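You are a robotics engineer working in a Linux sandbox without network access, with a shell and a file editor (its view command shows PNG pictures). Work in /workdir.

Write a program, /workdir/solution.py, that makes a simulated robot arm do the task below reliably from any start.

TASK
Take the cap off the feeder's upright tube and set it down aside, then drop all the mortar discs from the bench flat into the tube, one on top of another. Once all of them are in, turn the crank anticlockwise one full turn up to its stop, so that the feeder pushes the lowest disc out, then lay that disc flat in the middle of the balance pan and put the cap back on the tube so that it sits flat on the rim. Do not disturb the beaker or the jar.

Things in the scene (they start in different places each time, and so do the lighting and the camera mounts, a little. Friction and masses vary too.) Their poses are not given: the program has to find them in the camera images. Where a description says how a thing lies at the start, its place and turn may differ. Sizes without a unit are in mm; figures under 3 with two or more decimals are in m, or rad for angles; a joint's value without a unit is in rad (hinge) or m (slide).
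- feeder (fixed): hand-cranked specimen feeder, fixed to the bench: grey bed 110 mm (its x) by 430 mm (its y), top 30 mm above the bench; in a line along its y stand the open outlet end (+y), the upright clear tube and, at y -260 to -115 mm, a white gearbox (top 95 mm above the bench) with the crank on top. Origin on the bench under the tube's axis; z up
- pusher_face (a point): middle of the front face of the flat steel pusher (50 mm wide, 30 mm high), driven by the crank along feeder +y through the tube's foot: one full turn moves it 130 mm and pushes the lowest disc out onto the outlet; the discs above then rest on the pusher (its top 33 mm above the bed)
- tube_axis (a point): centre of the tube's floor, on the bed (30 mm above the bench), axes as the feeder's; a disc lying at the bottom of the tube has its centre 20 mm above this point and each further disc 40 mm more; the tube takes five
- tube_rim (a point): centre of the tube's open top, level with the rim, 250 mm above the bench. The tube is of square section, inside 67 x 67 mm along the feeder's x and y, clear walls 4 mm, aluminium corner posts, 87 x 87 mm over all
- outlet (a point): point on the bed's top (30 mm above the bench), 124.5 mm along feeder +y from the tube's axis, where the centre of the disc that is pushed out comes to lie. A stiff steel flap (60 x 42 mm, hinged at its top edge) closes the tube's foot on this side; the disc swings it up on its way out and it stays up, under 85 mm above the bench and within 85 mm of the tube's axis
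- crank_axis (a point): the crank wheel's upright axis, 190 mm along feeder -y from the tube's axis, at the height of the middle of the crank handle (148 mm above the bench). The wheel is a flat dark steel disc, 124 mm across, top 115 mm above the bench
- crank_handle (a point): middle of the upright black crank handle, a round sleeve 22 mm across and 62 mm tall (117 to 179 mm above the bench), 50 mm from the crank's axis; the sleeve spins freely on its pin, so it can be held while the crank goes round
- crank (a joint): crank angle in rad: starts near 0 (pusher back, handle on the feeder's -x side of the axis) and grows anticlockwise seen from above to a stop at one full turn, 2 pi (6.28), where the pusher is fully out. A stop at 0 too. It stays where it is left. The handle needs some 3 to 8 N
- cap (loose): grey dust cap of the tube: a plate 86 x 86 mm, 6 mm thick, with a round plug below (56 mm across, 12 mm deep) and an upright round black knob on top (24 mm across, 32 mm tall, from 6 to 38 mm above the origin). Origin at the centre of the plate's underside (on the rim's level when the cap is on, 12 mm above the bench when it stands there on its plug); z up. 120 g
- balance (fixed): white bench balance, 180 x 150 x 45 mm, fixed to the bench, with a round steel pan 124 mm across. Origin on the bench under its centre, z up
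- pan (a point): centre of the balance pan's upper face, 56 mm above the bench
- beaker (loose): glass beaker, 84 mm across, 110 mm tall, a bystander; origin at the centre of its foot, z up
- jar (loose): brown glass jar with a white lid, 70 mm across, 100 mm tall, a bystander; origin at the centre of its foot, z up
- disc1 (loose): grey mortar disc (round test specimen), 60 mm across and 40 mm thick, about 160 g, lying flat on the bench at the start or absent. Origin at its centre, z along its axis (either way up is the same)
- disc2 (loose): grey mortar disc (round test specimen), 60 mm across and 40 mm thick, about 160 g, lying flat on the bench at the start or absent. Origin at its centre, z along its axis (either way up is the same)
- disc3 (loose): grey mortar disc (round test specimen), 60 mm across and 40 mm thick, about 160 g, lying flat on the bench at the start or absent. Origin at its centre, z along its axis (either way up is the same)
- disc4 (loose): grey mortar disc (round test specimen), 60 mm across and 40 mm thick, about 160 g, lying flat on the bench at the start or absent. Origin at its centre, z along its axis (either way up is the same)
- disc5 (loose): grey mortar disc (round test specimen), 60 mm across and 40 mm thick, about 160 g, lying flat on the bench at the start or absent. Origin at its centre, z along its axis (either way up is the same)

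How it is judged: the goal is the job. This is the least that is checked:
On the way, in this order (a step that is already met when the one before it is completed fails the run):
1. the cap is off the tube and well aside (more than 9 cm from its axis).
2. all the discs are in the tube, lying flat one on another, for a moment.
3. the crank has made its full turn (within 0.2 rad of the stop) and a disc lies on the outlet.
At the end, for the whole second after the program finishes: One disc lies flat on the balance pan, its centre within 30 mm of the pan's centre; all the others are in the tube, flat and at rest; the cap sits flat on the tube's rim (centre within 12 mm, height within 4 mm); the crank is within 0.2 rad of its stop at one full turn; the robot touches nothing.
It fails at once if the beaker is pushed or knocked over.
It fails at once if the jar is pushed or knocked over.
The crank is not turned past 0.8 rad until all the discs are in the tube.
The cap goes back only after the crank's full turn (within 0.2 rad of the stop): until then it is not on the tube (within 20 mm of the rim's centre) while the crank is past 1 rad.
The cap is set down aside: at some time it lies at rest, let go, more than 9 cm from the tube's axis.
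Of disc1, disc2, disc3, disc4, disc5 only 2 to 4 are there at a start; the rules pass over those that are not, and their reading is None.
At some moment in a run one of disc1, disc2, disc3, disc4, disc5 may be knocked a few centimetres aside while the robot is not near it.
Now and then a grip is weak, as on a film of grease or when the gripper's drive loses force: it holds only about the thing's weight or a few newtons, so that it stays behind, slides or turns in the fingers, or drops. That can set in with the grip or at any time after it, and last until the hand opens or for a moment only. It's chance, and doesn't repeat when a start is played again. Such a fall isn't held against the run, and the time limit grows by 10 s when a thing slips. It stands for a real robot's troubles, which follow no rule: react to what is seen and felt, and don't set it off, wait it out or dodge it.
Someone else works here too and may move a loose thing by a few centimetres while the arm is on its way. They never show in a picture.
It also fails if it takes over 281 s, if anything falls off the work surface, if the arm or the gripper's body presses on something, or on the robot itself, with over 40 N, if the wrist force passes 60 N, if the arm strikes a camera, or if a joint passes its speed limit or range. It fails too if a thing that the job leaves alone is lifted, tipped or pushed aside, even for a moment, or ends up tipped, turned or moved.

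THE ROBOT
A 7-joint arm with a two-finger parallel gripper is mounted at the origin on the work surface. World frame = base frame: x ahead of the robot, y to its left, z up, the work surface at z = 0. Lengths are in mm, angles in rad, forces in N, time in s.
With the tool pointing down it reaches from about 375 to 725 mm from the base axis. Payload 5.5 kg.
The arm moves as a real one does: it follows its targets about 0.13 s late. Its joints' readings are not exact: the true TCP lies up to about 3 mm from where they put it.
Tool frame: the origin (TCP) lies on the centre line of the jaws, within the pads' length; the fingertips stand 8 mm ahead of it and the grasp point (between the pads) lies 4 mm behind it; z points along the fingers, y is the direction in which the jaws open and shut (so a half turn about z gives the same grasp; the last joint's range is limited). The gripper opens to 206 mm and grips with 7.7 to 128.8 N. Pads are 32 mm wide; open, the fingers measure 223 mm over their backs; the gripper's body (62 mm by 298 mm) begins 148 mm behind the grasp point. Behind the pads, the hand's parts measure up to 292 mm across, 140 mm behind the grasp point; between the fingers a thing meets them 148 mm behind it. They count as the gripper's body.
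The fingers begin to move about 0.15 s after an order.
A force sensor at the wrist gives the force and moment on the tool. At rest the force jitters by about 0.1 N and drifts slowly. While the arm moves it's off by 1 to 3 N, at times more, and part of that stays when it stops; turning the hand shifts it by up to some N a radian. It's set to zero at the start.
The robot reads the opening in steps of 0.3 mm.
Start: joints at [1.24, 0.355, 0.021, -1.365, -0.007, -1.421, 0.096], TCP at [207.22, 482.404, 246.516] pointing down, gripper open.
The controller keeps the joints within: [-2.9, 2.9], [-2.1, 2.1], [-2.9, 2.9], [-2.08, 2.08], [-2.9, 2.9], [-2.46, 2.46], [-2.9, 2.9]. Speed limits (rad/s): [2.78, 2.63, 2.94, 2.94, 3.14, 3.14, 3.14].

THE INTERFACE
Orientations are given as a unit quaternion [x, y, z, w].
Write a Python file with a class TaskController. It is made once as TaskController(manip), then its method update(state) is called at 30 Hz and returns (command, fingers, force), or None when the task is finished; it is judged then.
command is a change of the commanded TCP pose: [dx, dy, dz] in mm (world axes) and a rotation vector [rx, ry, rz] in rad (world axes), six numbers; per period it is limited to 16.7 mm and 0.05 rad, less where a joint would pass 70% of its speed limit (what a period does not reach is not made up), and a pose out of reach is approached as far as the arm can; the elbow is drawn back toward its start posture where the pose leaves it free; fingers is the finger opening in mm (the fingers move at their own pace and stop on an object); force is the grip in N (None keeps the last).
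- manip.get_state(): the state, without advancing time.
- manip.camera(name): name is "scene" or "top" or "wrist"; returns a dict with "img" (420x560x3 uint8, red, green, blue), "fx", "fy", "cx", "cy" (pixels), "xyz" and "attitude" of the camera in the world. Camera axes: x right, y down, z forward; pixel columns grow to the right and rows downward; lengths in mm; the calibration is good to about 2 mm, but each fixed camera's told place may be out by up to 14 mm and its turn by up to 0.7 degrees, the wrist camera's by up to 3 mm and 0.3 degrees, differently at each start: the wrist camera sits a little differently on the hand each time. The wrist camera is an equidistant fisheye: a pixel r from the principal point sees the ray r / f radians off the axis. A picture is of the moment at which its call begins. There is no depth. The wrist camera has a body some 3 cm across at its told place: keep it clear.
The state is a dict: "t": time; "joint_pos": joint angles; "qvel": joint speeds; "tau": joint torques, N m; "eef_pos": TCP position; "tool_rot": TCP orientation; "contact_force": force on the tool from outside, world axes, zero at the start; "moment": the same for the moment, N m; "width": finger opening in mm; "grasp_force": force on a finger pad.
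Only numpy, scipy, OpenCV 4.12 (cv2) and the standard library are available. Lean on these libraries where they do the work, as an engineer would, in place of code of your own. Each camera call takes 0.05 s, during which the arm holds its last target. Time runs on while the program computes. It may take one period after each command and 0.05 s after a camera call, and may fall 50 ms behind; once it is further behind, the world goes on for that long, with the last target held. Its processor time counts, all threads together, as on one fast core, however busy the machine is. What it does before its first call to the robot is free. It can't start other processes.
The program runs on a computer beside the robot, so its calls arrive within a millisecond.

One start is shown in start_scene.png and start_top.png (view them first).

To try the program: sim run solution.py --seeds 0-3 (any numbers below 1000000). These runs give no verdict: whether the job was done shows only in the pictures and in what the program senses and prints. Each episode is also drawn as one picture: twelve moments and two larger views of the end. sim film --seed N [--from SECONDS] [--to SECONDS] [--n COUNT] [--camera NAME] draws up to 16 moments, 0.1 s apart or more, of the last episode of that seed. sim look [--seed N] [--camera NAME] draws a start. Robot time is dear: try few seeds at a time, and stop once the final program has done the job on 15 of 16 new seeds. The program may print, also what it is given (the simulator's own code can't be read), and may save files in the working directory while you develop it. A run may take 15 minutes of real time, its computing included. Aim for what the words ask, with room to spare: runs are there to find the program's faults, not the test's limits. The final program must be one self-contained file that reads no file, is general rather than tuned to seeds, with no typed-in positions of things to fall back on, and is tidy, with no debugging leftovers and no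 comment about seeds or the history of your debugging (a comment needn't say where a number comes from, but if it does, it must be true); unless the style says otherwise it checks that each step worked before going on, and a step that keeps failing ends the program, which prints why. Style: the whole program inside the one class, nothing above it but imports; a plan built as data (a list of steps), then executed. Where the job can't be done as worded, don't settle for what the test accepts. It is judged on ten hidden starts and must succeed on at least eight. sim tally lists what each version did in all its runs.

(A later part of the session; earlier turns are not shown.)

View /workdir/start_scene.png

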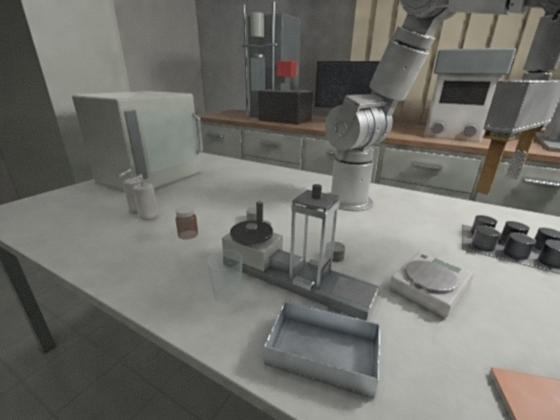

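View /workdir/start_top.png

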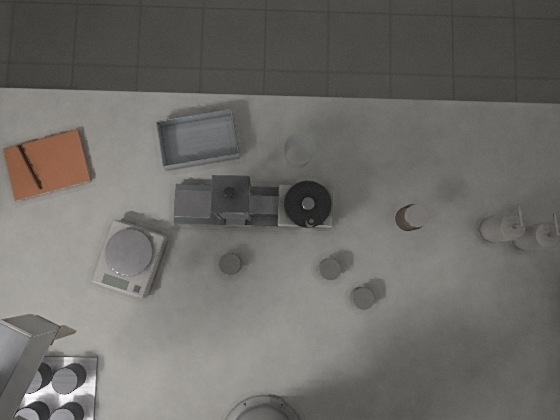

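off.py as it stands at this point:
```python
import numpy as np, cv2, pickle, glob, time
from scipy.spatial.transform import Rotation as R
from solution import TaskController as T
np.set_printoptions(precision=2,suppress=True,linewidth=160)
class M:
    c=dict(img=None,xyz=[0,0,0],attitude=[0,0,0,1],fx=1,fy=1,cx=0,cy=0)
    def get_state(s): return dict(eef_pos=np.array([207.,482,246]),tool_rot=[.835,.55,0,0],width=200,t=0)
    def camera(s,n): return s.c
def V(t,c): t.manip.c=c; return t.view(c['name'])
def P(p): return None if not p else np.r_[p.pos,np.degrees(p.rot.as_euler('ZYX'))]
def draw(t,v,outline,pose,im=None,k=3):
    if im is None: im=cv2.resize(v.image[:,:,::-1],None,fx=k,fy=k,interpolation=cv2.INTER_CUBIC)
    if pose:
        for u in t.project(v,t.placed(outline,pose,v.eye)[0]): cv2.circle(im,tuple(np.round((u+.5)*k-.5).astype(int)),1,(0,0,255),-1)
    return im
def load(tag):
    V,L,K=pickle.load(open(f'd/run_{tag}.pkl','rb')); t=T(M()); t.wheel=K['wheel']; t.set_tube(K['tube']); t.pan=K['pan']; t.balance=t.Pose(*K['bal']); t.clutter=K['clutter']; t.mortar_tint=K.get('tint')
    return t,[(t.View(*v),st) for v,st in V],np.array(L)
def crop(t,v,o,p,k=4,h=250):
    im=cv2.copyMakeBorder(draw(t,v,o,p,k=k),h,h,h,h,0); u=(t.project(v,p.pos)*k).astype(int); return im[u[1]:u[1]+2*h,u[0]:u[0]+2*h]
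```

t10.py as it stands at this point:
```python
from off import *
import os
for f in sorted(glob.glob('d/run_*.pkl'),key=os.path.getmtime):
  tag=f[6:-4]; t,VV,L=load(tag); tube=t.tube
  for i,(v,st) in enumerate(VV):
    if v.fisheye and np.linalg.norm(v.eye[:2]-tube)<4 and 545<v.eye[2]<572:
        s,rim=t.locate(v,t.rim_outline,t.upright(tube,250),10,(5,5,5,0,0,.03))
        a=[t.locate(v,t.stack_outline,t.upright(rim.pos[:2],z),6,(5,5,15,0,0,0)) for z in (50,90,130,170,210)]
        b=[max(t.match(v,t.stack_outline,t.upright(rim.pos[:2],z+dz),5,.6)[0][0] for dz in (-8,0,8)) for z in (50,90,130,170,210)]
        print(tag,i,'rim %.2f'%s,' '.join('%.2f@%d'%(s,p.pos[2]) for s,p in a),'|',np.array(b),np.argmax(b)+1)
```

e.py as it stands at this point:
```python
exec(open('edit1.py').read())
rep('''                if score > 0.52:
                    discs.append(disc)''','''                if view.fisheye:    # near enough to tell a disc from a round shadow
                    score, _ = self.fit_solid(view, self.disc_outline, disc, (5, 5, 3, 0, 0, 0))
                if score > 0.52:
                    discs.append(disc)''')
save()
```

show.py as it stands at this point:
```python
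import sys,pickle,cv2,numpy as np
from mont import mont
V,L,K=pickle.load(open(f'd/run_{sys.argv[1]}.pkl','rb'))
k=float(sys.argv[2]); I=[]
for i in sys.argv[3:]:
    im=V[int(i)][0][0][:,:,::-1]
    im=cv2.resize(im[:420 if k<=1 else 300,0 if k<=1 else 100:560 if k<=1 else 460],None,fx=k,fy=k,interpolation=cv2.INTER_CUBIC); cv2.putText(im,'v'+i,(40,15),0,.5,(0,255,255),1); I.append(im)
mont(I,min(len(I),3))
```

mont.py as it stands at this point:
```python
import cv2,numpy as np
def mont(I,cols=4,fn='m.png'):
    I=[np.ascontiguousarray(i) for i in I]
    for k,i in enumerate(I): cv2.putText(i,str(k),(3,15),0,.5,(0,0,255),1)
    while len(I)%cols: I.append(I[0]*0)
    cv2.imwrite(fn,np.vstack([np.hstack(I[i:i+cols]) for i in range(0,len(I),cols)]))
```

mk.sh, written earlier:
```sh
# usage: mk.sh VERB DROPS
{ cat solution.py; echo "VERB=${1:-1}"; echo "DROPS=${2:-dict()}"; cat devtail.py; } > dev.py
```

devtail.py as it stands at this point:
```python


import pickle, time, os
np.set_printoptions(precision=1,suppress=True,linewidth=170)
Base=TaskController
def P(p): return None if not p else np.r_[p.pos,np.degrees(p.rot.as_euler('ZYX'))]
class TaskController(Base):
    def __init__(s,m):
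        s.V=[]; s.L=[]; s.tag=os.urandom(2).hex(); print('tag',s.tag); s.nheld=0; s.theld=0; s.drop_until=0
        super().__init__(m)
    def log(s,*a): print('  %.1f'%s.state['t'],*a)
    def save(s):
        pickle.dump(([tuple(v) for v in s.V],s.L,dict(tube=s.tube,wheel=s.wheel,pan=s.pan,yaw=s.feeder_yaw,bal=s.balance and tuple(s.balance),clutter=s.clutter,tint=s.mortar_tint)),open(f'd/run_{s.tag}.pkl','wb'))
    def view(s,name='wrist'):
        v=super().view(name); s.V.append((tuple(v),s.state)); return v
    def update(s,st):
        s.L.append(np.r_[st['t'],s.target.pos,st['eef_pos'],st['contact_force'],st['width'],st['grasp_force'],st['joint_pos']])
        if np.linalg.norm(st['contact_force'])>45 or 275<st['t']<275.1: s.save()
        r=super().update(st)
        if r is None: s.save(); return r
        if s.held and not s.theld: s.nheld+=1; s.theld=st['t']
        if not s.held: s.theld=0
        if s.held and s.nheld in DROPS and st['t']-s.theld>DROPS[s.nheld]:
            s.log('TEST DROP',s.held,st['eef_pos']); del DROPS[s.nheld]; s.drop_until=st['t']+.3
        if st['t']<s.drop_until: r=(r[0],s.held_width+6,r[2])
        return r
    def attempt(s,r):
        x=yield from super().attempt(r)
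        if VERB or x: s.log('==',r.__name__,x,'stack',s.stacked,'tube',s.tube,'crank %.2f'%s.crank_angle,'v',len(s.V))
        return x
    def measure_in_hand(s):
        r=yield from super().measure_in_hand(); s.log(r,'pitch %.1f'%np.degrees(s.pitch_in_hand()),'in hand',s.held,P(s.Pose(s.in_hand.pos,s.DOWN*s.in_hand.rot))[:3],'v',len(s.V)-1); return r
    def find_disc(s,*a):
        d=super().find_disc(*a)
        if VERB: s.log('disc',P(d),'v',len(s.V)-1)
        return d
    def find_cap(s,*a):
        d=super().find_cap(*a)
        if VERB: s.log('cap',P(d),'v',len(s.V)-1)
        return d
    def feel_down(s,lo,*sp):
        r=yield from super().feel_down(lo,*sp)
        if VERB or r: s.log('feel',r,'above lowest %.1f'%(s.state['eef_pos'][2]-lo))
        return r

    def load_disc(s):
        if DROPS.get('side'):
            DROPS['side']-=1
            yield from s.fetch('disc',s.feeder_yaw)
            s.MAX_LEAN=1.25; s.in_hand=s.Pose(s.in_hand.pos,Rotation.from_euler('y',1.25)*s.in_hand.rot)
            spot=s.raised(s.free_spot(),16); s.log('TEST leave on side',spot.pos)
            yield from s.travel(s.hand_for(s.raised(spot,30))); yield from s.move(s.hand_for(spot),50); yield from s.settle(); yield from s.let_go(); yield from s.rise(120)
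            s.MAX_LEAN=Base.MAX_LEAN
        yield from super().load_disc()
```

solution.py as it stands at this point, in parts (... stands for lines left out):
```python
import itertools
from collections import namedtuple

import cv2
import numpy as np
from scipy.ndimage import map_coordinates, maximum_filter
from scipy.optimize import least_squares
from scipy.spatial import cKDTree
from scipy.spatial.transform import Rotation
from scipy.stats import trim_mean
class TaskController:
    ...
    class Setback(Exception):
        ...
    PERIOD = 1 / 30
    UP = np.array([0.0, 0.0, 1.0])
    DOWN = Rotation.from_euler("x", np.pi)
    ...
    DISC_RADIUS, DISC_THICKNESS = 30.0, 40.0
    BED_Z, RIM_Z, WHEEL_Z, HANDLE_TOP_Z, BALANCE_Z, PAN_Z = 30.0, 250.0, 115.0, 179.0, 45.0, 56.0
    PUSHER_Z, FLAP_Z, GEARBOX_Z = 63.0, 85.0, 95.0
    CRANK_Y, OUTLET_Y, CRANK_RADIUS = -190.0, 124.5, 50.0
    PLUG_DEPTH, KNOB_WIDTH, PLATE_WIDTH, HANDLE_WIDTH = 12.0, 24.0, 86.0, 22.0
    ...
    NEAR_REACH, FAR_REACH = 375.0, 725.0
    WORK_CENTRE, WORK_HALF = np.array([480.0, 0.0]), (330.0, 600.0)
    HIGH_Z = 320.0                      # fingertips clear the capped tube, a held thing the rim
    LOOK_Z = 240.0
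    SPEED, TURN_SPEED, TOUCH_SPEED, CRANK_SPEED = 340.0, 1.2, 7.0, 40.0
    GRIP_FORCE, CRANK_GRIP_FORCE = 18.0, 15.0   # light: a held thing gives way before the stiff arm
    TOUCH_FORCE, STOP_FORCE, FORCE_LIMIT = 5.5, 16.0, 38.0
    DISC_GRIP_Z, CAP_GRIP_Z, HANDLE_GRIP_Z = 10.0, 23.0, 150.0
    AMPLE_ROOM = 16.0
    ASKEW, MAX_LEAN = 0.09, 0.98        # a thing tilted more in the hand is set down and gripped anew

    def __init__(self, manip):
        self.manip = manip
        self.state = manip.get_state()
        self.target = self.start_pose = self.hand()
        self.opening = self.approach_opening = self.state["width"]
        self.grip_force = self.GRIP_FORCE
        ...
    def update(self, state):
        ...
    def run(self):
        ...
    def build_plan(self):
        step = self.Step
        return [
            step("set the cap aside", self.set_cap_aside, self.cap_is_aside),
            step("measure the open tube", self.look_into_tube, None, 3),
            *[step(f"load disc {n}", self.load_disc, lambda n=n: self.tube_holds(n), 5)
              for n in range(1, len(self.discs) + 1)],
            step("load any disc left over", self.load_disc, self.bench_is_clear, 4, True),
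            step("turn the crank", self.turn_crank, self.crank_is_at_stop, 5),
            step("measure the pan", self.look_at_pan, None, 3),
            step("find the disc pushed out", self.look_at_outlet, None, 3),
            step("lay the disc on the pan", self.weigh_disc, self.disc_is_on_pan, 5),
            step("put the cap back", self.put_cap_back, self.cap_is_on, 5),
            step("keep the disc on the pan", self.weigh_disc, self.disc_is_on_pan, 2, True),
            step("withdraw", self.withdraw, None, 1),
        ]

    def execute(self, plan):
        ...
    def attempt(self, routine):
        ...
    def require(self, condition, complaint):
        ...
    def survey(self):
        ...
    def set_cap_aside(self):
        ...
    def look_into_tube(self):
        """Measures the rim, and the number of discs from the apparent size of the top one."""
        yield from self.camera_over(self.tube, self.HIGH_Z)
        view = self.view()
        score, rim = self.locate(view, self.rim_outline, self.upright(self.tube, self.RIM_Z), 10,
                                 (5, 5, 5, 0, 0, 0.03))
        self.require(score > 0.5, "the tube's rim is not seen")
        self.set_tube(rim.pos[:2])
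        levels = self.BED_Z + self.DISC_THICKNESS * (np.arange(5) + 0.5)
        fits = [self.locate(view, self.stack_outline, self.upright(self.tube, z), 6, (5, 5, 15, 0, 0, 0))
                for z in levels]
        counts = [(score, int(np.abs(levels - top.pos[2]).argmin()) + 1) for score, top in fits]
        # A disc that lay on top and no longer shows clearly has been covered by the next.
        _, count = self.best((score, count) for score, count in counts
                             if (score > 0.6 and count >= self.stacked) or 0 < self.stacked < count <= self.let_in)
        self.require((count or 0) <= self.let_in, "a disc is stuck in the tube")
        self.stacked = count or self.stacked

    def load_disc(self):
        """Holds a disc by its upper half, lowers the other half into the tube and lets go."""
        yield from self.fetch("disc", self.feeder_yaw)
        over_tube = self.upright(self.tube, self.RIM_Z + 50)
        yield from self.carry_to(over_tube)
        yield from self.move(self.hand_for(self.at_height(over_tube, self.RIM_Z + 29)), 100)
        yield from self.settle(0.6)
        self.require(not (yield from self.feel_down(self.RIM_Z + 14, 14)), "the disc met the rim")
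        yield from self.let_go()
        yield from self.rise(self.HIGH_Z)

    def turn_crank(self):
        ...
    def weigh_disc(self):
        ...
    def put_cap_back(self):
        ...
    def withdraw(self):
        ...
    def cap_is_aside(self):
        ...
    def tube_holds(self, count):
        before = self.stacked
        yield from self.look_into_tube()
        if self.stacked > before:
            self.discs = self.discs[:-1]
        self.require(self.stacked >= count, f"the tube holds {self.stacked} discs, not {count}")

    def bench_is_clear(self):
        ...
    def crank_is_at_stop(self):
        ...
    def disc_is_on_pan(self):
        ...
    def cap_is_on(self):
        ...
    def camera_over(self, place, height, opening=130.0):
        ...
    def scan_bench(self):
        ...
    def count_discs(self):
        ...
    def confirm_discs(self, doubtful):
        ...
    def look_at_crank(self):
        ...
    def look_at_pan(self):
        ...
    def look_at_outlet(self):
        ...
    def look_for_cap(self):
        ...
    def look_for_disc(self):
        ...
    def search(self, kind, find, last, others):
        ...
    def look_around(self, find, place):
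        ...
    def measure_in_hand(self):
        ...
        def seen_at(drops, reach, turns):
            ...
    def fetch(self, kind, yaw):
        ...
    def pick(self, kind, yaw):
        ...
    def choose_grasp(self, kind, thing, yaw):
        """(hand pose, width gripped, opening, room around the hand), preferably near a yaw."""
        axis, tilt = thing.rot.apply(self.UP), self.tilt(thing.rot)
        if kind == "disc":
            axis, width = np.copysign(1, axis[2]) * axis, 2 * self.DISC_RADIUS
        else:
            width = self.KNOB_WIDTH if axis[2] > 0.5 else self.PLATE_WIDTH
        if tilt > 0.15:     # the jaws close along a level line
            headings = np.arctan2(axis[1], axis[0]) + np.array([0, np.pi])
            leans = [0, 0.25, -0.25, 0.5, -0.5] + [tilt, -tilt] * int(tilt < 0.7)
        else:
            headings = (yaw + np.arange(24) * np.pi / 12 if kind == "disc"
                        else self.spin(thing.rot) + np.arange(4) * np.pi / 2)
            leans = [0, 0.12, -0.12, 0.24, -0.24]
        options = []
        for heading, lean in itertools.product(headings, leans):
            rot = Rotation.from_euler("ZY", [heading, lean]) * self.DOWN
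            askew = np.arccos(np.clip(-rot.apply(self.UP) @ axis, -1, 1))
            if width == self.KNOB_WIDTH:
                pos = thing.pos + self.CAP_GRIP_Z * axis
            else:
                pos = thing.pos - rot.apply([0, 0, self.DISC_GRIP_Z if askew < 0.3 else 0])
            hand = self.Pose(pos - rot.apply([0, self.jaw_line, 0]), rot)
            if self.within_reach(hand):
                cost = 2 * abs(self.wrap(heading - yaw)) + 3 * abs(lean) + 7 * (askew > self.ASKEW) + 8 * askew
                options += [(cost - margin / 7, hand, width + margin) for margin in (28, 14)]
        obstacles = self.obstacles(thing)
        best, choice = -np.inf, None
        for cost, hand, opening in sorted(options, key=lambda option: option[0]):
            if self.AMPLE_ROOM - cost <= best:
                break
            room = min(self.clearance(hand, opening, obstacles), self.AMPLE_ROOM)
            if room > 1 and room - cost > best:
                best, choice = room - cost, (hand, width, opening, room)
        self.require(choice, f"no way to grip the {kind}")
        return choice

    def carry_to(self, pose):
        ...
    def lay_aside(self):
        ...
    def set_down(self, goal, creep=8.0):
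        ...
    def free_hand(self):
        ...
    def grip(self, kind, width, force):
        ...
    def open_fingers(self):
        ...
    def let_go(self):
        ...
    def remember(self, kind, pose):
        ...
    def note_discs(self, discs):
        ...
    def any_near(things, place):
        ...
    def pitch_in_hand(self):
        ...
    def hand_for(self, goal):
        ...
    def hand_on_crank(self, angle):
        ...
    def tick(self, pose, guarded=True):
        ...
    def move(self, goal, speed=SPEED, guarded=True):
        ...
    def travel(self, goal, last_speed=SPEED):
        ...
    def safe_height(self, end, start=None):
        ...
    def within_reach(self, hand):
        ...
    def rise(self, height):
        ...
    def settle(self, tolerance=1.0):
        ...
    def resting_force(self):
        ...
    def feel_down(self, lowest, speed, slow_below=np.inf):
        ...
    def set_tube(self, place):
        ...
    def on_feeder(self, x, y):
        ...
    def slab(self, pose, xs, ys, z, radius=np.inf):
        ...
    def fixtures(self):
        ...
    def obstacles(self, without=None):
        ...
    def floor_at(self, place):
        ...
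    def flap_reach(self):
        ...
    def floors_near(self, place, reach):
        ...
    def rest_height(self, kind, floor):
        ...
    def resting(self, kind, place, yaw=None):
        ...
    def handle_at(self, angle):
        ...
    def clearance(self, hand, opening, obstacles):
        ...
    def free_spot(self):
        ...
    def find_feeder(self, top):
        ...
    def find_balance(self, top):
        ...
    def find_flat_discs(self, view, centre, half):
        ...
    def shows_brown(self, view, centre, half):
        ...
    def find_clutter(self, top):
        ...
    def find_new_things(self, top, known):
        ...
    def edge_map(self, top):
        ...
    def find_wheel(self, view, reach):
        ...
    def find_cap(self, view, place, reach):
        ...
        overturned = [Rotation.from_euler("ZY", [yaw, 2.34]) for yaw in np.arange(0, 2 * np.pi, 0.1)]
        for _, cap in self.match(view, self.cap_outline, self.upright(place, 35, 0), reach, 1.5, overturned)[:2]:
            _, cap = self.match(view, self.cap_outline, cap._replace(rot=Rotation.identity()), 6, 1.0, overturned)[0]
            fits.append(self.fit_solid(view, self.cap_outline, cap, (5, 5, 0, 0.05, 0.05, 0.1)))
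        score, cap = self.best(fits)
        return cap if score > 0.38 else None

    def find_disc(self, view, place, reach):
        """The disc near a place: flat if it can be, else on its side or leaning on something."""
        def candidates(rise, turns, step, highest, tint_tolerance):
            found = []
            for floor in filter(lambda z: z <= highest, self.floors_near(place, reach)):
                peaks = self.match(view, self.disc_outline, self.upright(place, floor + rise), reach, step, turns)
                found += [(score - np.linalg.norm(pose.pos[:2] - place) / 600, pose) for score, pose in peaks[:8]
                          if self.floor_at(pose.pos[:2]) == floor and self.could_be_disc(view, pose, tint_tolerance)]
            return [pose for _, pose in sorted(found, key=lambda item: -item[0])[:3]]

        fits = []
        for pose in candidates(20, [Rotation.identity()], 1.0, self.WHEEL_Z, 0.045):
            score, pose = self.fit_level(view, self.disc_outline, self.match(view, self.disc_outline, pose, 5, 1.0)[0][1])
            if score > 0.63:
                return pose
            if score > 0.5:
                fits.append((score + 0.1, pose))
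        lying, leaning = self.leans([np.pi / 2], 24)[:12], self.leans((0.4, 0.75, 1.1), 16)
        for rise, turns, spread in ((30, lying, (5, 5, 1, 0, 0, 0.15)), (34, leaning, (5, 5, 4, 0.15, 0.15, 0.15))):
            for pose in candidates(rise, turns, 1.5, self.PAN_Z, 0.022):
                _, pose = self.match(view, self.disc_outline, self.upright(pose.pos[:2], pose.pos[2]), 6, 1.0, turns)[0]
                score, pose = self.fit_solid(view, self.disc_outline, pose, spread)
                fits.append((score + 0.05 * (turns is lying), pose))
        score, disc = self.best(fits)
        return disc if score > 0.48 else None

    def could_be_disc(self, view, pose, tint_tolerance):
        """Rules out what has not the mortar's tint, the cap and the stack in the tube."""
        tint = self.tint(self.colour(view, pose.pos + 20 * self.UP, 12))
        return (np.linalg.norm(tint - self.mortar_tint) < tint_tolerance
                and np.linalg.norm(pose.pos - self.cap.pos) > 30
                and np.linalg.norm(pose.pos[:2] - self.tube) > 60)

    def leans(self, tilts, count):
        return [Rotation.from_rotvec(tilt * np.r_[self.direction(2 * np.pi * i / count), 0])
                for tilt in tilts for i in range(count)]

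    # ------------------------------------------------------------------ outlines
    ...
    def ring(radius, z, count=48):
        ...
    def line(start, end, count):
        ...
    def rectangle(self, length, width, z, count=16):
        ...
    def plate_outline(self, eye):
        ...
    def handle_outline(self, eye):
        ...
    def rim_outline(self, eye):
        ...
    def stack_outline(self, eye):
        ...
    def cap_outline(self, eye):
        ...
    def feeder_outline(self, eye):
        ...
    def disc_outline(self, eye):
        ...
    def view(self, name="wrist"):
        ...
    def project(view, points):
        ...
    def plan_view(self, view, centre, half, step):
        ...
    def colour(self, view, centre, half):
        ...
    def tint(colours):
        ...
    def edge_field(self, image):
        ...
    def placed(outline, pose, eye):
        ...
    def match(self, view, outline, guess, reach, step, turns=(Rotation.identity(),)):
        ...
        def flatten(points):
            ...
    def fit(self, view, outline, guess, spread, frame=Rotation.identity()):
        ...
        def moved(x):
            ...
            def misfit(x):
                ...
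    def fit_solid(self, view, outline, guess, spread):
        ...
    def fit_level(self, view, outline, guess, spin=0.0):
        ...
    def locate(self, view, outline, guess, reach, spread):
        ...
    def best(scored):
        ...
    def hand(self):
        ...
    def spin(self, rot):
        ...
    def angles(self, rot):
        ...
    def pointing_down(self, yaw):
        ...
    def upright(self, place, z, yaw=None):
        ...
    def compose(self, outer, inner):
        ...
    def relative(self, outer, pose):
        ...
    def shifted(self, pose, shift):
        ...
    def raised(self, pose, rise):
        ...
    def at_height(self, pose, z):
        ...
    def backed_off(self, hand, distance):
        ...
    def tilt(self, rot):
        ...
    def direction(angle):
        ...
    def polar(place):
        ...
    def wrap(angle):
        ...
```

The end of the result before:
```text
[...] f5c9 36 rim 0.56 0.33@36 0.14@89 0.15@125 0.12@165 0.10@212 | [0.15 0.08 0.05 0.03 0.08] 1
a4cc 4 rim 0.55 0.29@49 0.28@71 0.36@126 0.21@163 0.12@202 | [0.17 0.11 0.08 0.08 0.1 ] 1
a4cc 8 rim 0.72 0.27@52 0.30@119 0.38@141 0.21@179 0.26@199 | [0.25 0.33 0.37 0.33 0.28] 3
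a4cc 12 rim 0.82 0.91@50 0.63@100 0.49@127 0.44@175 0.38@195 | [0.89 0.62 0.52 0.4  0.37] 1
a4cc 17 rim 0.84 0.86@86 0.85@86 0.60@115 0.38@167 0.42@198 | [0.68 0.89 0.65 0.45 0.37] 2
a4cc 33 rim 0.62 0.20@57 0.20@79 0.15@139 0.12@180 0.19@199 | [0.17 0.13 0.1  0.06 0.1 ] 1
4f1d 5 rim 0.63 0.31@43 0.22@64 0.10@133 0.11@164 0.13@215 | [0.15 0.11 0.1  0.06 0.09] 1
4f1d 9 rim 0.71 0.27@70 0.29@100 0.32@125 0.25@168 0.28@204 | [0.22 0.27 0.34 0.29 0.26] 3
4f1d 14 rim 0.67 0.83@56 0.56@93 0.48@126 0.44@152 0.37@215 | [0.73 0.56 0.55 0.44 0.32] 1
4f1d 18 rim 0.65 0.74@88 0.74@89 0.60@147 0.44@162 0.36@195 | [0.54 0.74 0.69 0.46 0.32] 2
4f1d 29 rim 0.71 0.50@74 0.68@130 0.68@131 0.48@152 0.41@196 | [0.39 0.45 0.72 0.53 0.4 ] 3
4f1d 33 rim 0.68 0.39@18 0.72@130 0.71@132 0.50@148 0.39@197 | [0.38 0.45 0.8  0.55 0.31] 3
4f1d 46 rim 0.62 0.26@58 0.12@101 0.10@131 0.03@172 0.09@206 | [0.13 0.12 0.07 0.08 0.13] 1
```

```bash
cd /workdir; cat > t10.py <<'E'
from off import *
import os
rows={}
for f in sorted(glob.glob('d/run_*.pkl'),key=os.path.getmtime):
  tag=f[6:-4]; t,VV,L=load(tag); tube=t.tube
  for i,(v,st) in enumerate(VV):
    if v.fisheye and np.linalg.norm(v.eye[:2]-tube)<4 and 545<v.eye[2]<572:
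        s,rim=t.locate(v,t.rim_outline,t.upright(tube,250),10,(5,5,5,0,0,.03))
        if s<.64: continue
        def sc(dzs,reach,step): return np.array([max(t.match(v,t.stack_outline,t.upright(rim.pos[:2],z+dz),reach,step)[0][0] for dz in dzs) for z in (50,90,130,170,210)])
        ref=sc((-8,0,8),5,.6); n=np.argmax(ref) if ref.max()>.55 else None
        for k in [((-8,0,8),5,.6),((0,),5,.6),((-4,4),5,.6),((0,),6,.5),((0,),7,.6),((0,),7,.8)]:
            b=sc(*k); r=rows.setdefault(k,([],[],[]))
            if n is None: r[2].append(b[0])
            else: r[0].append(b[n]); r[1].append(b[n]-np.delete(b,n).max())
for k,r in rows.items(): print(k,'true min',np.sort(r[0])[:4],'margin',np.sort(r[1])[:6],'empty',np.sort(r[2])[-2:])
E
python3 t10.py
```

```text
((-8, 0, 8), 5, 0.6) true min [0.62 0.62 0.62 0.64] margin [0.04 0.06 0.09 0.09 0.1  0.14] empty [0.32 0.32]
((0,), 5, 0.6) true min [0.58 0.58 0.59 0.6 ] margin [0.08 0.09 0.12 0.15 0.17 0.18] empty [0.31 0.32]
((-4, 4), 5, 0.6) true min [0.6  0.61 0.61 0.63] margin [0.06 0.11 0.12 0.17 0.18 0.19] empty [0.32 0.33]
((0,), 6, 0.5) true min [0.55 0.55 0.57 0.57] margin [0.06 0.11 0.16 0.16 0.16 0.16] empty [0.35 0.35]
((0,), 7, 0.6) true min [0.58 0.58 0.59 0.6 ] margin [0.08 0.09 0.15 0.17 0.18 0.18] empty [0.36 0.4 ]
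((0,), 7, 0.8) true min [0.56 0.57 0.6  0.61] margin [0.09 0.11 0.12 0.12 0.16 0.16] empty [0.4  0.42]
```

```bash
cd /workdir; cat > e.py <<'EOF'
exec(open('edit1.py').read())
a=t.index("        levels = self.BED_Z + self.DISC_THICKNESS * (np.arange(5)"); b=t.index("    def load_disc(")
t=t[:a]+'''        levels = self.BED_Z + self.DISC_THICKNESS * (np.arange(5) + 0.5)
        scores = [self.match(view, self.stack_outline, self.upright(self.tube, z), 5, 0.6)[0][0] for z in levels]
        scores = [self.EMPTY_TUBE_SCORE, *scores]
        count = self.stacked + int(np.argmax(scores[self.stacked:self.let_in + 1]))
        self.require(max(scores) < scores[count] + 0.15, "a disc is stuck in the tube")
        self.stacked = count

'''+t[b:]
rep("    AMPLE_ROOM = 16.0\n","    AMPLE_ROOM = 16.0\n    EMPTY_TUBE_SCORE = 0.5              # a disc in the tube matches its outline better than this\n")
rep('''            *[step(f"load disc {n}", self.load_disc, lambda n=n: self.tube_holds(n), 5)
''','''            *[step(f"load disc {n}", partial(self.load_up_to, n), partial(self.tube_holds, n), 5)
''')
rep("from collections import namedtuple\n","from collections import namedtuple\nfrom functools import partial\n")
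rep('''    def load_disc(self):''','''    def load_up_to(self, count):
        if self.stacked < count:
            yield from self.load_disc()

    def load_disc(self):''')
rep('''        if self.stacked > before:
            self.discs = self.discs[:-1]
''','''        if self.stacked > before:
            self.discs = [disc for disc in self.discs if np.linalg.norm(disc.pos[:2] - self.tube) > 80]
''')
save()
EOF
python3 e.py; python3 - <<'E'
t=open('/workdir/devtail.py').read()
t=t.replace("r.__name__","getattr(r,'__name__',None) or r.func.__name__")
t=t.replace("""        if st['t']<s.drop_until""","""        if s.held=='disc' and DROPS.get('near') and st['eef_pos'][2]>290 and np.linalg.norm(st['eef_pos'][:2]-s.tube)<DROPS['near'][0] and st['t']>s.drop_until+3:
            DROPS['near'].pop(0); s.log('TEST DROP near',st['eef_pos'][:2]-s.tube); s.drop_until=st['t']+.25
        if s.held=='handle' and DROPS.get('crank') and s.crank_angle>DROPS['crank'][0]:
            DROPS['crank'].pop(0); s.log('TEST loose handle',s.crank_angle); s.loose=st['t']+1.5
        if s.held=='handle' and st['t']<getattr(s,'loose',0): r=(r[0],22.6,r[2])
        if st['t']<s.drop_until""")
open('/workdir/devtail.py','w').write(t)
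E
sh mk.sh 0 "{'near':[60,45,35],'crank':[1.0,4.2]}"; sim run dev.py --seeds 1
```

```text
seed 1: ran (189.09 s, 19.99 s of it while the program computed)
  peaks (forces smoothed over 0.04 s; joint_speed as a share of its limit): {'wrist_N': 31.07, 'joint_speed': 0.42}; upsets: ['disc4 knocked at 41.4 s']
  printed:
    tag aeb0
      20.7 True pitch 0.1 in hand cap [-0.7 -2.4 23.2] v 7
      23.8 feel True above lowest 13.3
      37.3 TEST DROP near [-27.6 -43.6]
      38.7 == load_up_to the disc slipped out of the hand stack 0 tube [560.9  73.2] crank 0.00 v 12
      53.7 == load_up_to the disc slipped out of the hand stack 1 tube [560.8  73.4] crank 0.00 v 16
      56.8 == tube_holds the tube holds 1 discs, not 2 stack 1 tube [560.9  73.4] crank 0.00 v 17
    57 s, load disc 2: the disc slipped out of the hand; the tube holds 1 discs, not 2
      65.6 TEST DROP near [-41.7  10.7]
      66.9 == load_up_to the disc slipped out of the hand stack 1 tube [560.9  73.4] crank 0.00 v 19
      68.1 == tube_holds a disc is stuck in the tube stack 1 tube [560.3  73.4] crank 0.00 v 20
    68 s, load disc 2: the disc slipped out of the hand; a disc is stuck in the tube
      87.7 == load_up_to the disc slipped out of the hand stack 1 tube [560.3  73.4] crank 0.00 v 28
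      90.4 == tube_holds a disc is stuck in the tube stack 1 tube [560.2  73.8] crank 0.00 v 29
    90 s, load disc 2: the disc slipped out of the hand; a disc is stuck in the tube
      97.9 TEST DROP near [-24.2  22.3]
      99.3 == load_up_to the disc slipped out of the hand stack 1 tube [560.2  73.8] crank 0.00 v 31
      111.0 True pitch -0.5 in hand disc [ 0.5 -2.2  9.6] v 34
      128.1 == load_up_to the disc is not found stack 3 tube [560.7  73.4] crank 0.00 v 41
      129.9 == tube_holds the tube holds 3 discs, not 4 stack 3 tube [560.7  73.3] crank 0.00 v 42
    130 s, load disc 4: the disc is not found; the tube holds 3 discs, not 4
      142.0 == load_up_to the disc is not found stack 3 tube [560.7  73.3] crank 0.00 v 47
      143.8 == tube_holds the tube holds 3 discs, not 4 stack 3 tube [560.6  73.7] crank 0.00 v 48
    144 s, load disc 4: the disc is not found; the tube holds 3 discs, not 4
      156.5 == load_up_to the disc is not found stack 3 tube [560.6  73.7] crank 0.00 v 53
      158.2 == tube_holds the tube holds 3 discs, not 4 stack 3 tube [560.7  73.3] crank 0.00 v 54
    158 s, load disc 4: the disc is not found; the tube holds 3 discs, not 4
      171.6 == load_up_to the disc is not found stack 3 tube [560.7  73.3] crank 0.00 v 59
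      173.3 == tube_holds the tube holds 3 discs, not 4 stack 3 tube [560.7  73.5] crank 0.00 v 60
    173 s, load disc 4: the disc is not found; the tube holds 3 discs, not 4
      186.0 == load_up_to the disc is not found stack 3 tube [560.7  73.5] crank 0.00 v 65
      187.7 == tube_holds the tube holds 3 discs, not 4 stack 3 tube [560.7  73.5] crank 0.00 v 66
    188 s, load disc 4: the disc is not found; the tube holds 3 discs, not 4
    Giving up: could not load disc 4 (the disc is not found; the tube holds 3 discs, not 4).
seed 1 drawn, picture: /workdir/pics/film_19_1.png
1 run
```

```bash
cd /workdir; python3 show.py aeb0 1 19 21 22 28 31 38 39 40 41; python3 -c "
from off import *
t,VV,L=load('aeb0')
print([(i,round(s['t'],1)) for i,(v,s) in enumerate(VV)][:44])
for a,b in((50.5,52.9),(84,86.9)):
  m=(L[:,0]>a)&(L[:,0]<b);print(L[m][::4][:,[0,4,5,6,7,8,9,10,11]].round(1))"
```

View /workdir/m.png

```text
[(0, 0.0), (1, 0.1), (2, 5.1), (3, 6.1), (4, 8.8), (5, 12.6), (6, 14.5), (7, 20.7), (8, 26.2), (9, 29.8), (10, 31.7), (11, 33.7), (12, 39.7), (13, 41.1), (14, 46.0), (15, 50.6), (16, 56.5), (17, 58.4), (18, 61.8), (19, 67.7), (20, 68.8), (21, 72.6), (22, 75.6), (23, 76.6), (24, 79.6), (25, 81.7), (26, 82.8), (27, 84.6), (28, 90.0), (29, 92.2), (30, 94.3), (31, 101.2), (32, 104.0), (33, 105.8), (34, 111.0), (35, 115.6), (36, 118.8), (37, 121.8), (38, 124.5), (39, 125.5), (40, 126.7), (41, 129.5), (42, 133.0), (43, 136.0)]
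[[ 50.5 410.4 104.6  67.2  -5.1   2.1   0.4  88.1   0. ]
 [ 50.7 411.1 104.1  67.2  -5.4   2.1   0.4  88.1   0. ]
 [ 50.8 413.8 104.9  64.8  -5.    2.    0.9  88.1   0. ]
 [ 51.  414.8 105.7  59.7  -5.8   2.3   0.5  88.1   0. ]
 [ 51.1 418.7 107.2  55.5  -4.5   2.4   1.2  88.1   0. ]
 [ 51.2 417.4 106.9  45.7  -5.    2.8  -0.8  88.1   0. ]
 [ 51.4 413.8 105.6  34.8  -4.8   2.5  -0.6  88.1   0. ]
 [ 51.5 413.4 105.3  29.9  -4.9   1.6  -0.4  88.1   0. ]
 [ 51.6 414.  105.6  29.7  -5.1   2.1   0.2  88.1   0. ]
 [ 51.8 414.  105.8  29.7  -4.9   2.4   0.1  82.3   0. ]
 [ 51.9 414.  105.9  29.7  -5.    2.    1.   59.7  18. ]
 [ 52.  414.  105.9  29.7  -4.8   1.9   0.8  59.7  18. ]
 [ 52.2 414.  105.9  29.7  -5.    1.9  -1.4  59.7  18. ]
 [ 52.3 411.5 105.5  35.5  -5.5   2.   -3.1  59.5  18. ]
 [ 52.4 411.4 106.4  56.7  -6.3   3.1  -1.4  35.9   0. ]
 [ 52.6 418.2 108.8  79.3  -4.9   2.4   3.3   4.3   0. ]
 [ 52.7 418.  108.2  81.8  -6.2   2.1   0.1  31.1   0. ]
 [ 52.8 417.1 107.5  81.6  -4.8   2.7   0.3  64.8   0. ]]
[[ 84.  414.5 189.3 132.   -2.5   0.9   4.5  88.1   0. ]
 [ 84.2 412.5 188.8 103.1  -1.9   0.7   0.3  88.1   0. ]
 [ 84.3 407.7 186.2  75.8  -3.6  -0.2  -2.9  88.1   0. ]
 [ 84.4 406.2 186.   67.3  -2.6  -0.4  -0.7  88.1   0. ]
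 [ 84.6 406.  186.9  67.3  -3.3  -0.4   0.   88.1   0. ]
 [ 84.7 405.9 187.5  67.   -3.9  -0.4   1.1  88.1   0. ]
 [ 84.9 408.1 188.9  63.2  -2.9  -0.5  -0.2  88.1   0. ]
 [ 85.  408.5 189.   58.8  -3.4  -0.4   0.7  88.1   0. ]
 [ 85.1 407.4 188.4  50.4  -3.7  -1.    0.3  88.1   0. ]
 [ 85.3 405.3 187.3  39.3  -4.3  -0.1  -0.4  88.1   0. ]
 [ 85.4 404.4 186.7  31.4  -2.9  -0.3  -0.9  88.1   0. ]
 [ 85.5 404.6 186.8  29.7  -3.   -0.2   0.4  88.1   0. ]
 [ 85.7 404.4 186.6  29.8  -3.5  -0.3   0.2  88.1   0. ]
 [ 85.8 404.1 186.5  30.   -3.3  -0.5   0.4  68.3   0. ]
 [ 85.9 404.2 186.6  30.2  -3.4  -0.5  -1.3  59.7  18. ]
 [ 86.1 405.2 187.2  30.4  -4.1  -0.4   0.1  59.7  18. ]
 [ 86.2 406.2 187.6  31.7  -1.8   0.3  -2.4  59.7  18. ]
 [ 86.3 402.8 186.   43.7  -2.4  -1.4  -2.7  59.2  18. ]
 [ 86.5 403.3 187.8  70.6  -5.2  -1.7   1.1  10.5   0. ]
 [ 86.6 409.8 192.1  89.4  -1.9  -0.1   2.7   7.3   0. ]
 [ 86.7 408.1 190.2  89.9  -3.3  -0.4  -0.2  37.9   0. ]
 [ 86.9 406.8 188.8  89.5  -3.3   0.   -0.3  71.8   0. ]]
```

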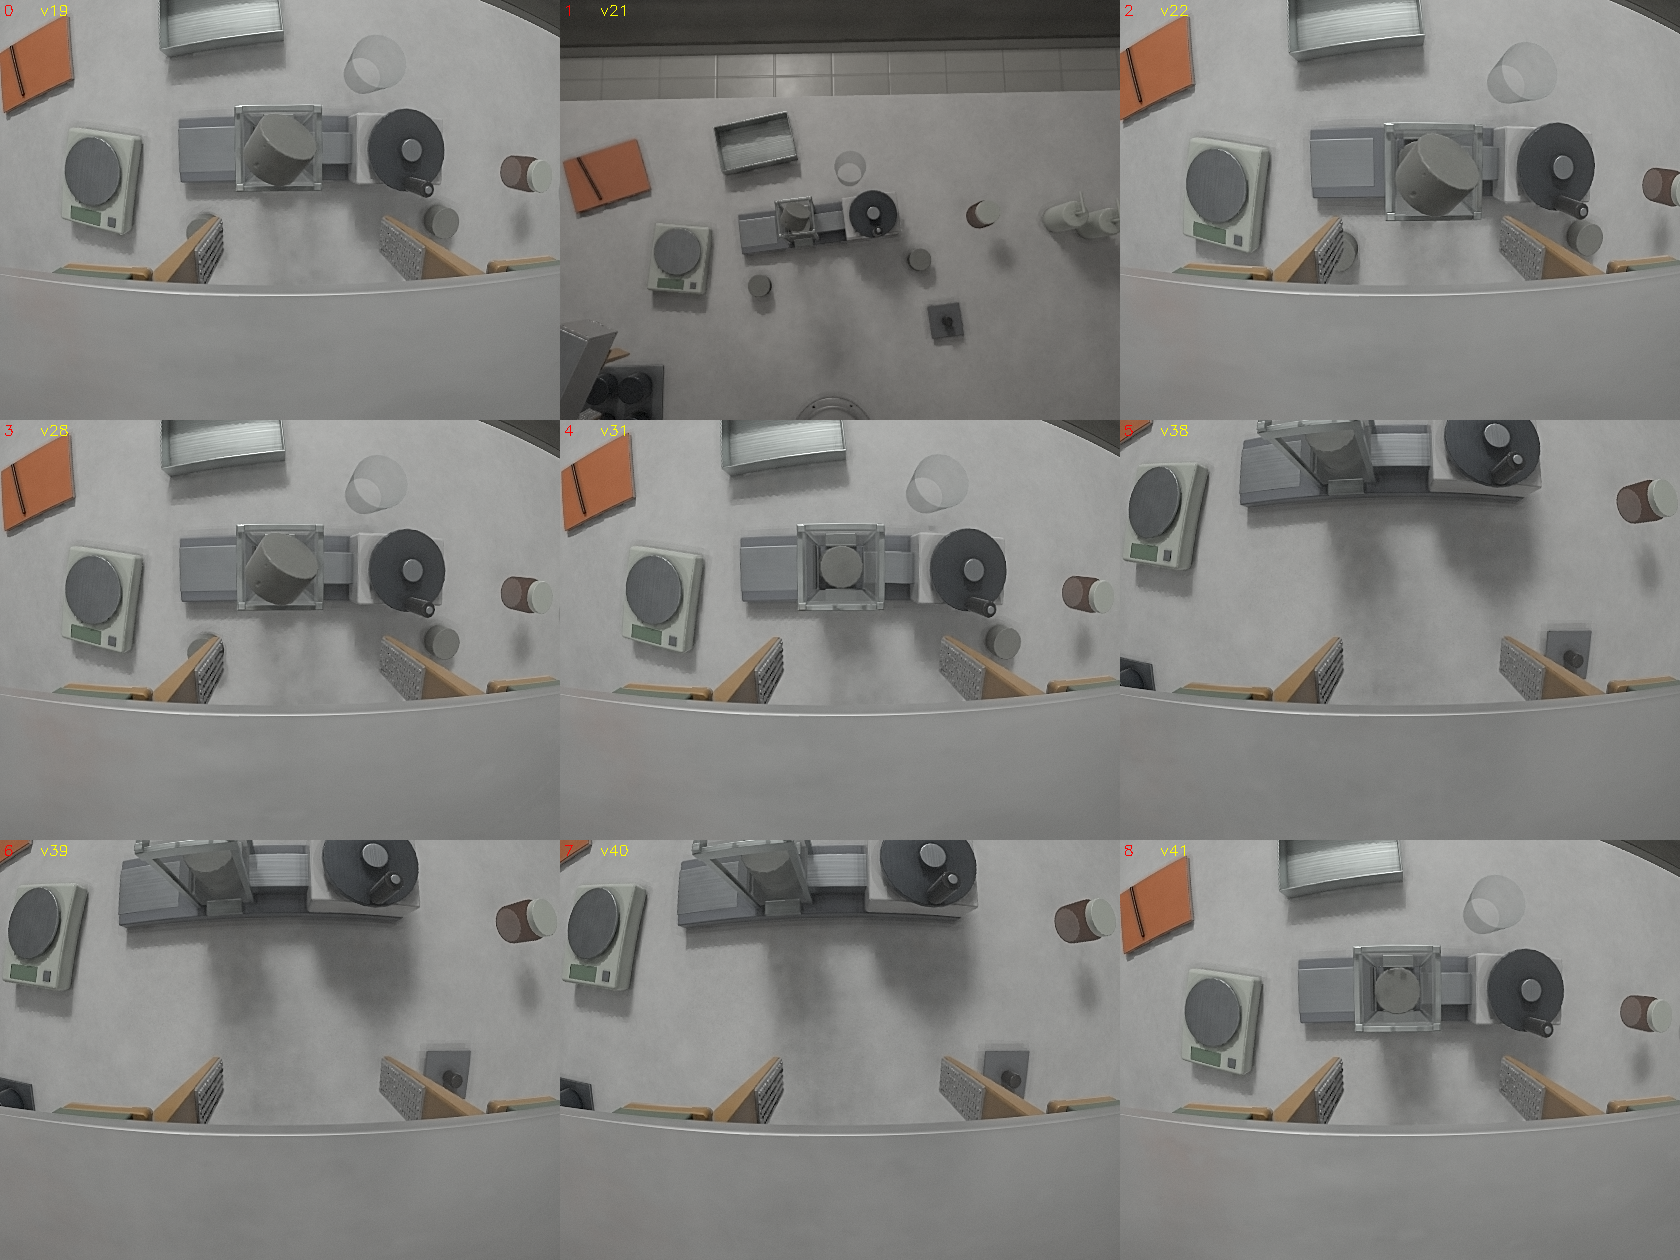

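```bash
cd /workdir; cat > e.py <<'EOF'
exec(open('edit1.py').read())
setm('find_disc','''
    def find_disc(self, view, place, reach):
        """The disc near a place: flat if it can be, else on its side, leaning, or lodged on the rim."""
        floors = self.floors_near(place, reach)

        def candidates(floors, rise, turns, step, tint_tolerance):
            found = []
            for floor in floors:
                peaks = self.match(view, self.disc_outline, self.upright(place, floor + rise), reach, step, turns)
                found += [(score - np.linalg.norm(pose.pos[:2] - place) / 600, pose) for score, pose in peaks[:8]
                          if self.floor_at(pose.pos[:2]) == floor and self.could_be_disc(view, pose, tint_tolerance)]
            return [pose for _, pose in sorted(found, key=lambda item: -item[0])[:3]]

        fits = []
        for pose in candidates([z for z in floors if z < self.RIM_Z], 20, [Rotation.identity()], 1.0, 0.045):
            _, pose = self.match(view, self.disc_outline, pose, 5, 1.0)[0]
            score, pose = self.fit_level(view, self.disc_outline, pose)
            if score > 0.63:
                return pose
            if score > 0.5:
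                fits.append((score + 0.1, pose))
        low, rim = [z for z in floors if z <= self.PAN_Z], [z for z in floors if z == self.RIM_Z]
        lying, leaning = self.leans([np.pi / 2], 24)[:12], self.leans((0.4, 0.75, 1.1), 16)
        for floors, rise, turns, spread, bonus in ((low, 30, lying, (5, 5, 1, 0, 0, 0.15), 0.05),
                                                   (low, 34, leaning, (5, 5, 4, 0.15, 0.15, 0.15), 0.0),
                                                   (rim, 10, lying + leaning, (5, 5, 8, 0.15, 0.15, 0.15), 0.0)):
            for pose in candidates(floors, rise, turns, 1.5, 0.022):
                _, pose = self.match(view, self.disc_outline, self.upright(pose.pos[:2], pose.pos[2]), 6, 1.0, turns)[0]
                score, pose = self.fit_solid(view, self.disc_outline, pose, spread)
                fits.append((score + bonus, pose))
        score, disc = self.best(fits)
        return disc if score > 0.48 else None
''')
rep("and np.linalg.norm(pose.pos[:2] - self.tube) > 60)","and (np.linalg.norm(pose.pos[:2] - self.tube) > 60 or pose.pos[2] > self.RIM_Z))")
rep('''                pos = thing.pos - rot.apply([0, 0, self.DISC_GRIP_Z if askew < 0.3 else 0])
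''','''                pos = thing.pos - rot.apply([0, 0, self.DISC_GRIP_Z if askew < 0.3 else 0])
                pos[2] = max(pos[2], self.floor_at(thing.pos[:2]) + 11)
''')
save()
EOF
python3 e.py; python3 show.py aeb0 1 36 42; cp m.png m1.png; cat > t11.py <<'E'
from off import *
from mont import mont
t,VV,L=load('aeb0'); t.cap=t.upright([290,-320],12); I=[]
f=t.fit_solid
def g(*a):
    r=f(*a); print('    fit %.2f'%r[0],P(r[1])) if r[0]>.3 else 0; return r
t.fit_solid=g
for i in (19,20,22,31,41):
    t0=time.process_time(); d=t.find_disc(VV[i][0],t.tube,130 if i<30 else 60); print(i,P(d),time.process_time()-t0)
    if d and d.pos[2]>200: I.append(crop(t,VV[i][0],t.disc_outline,d)); t.discs=[d]; c=t.choose_grasp('disc',d,0); print(P(c[0]),c[1:])
t.first_top=VV[1][0]; print(t.find_new_things(VV[36][0],[t.cap]))
mont(I,3); a=cv2.imread('m.png'); b=cv2.imread('m1.png'); cv2.imwrite('m.png',np.vstack([a,cv2.copyMakeBorder(b,0,0,0,a.shape[1]-b.shape[1],0)]))
E
python3 t11.py
```

View /workdir/m.png

```text
    fit 0.57 [561.04  72.28 259.84  16.91  41.5   32.55]
19 [561.04  72.28 259.84  16.91  41.5   32.55] 2.0364569900000005
[561.04  72.28 261.   -27.03   0.   180.  ] (60.0, 88.0, np.float64(2.999999999999993))
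    fit 0.44 [560.68  72.16 255.74  13.7   39.56  25.91]
20 None 1.8256515859999998
22 None 1.6769554290000004
31 None 1.173212962
41 None 1.1437447140000003
[array([573., 126.]), array([399.,   6.]), array([399.,   3.]), array([399.,   0.]), array([399.,  15.]), array([399.,  12.]), array([399.,   9.]), array([402., -75.]), array([ 447., -204.]), array([ 447., -207.]), array([ 438., -207.]), array([ 441., -207.]), array([ 444., -207.]), array([ 444., -198.]), array([ 441., -198.]), array([ 438., -198.]), array([ 447., -198.]), array([ 447., -195.]), array([ 438., -195.]), array([ 441., -195.]), array([ 444., -195.]), array([ 444., -192.]), array([ 438., -201.]), array([ 441., -201.]), array([ 444., -201.]), array([ 447., -201.]), array([ 438., -204.]), array([ 441., -204.]), array([ 444., -204.]), array([ 447., -189.]), array([ 438., -189.]), array([ 441., -189.]), array([ 444., -189.]), array([ 447., -192.]), array([ 438., -192.]), array([ 441., -192.])]
```

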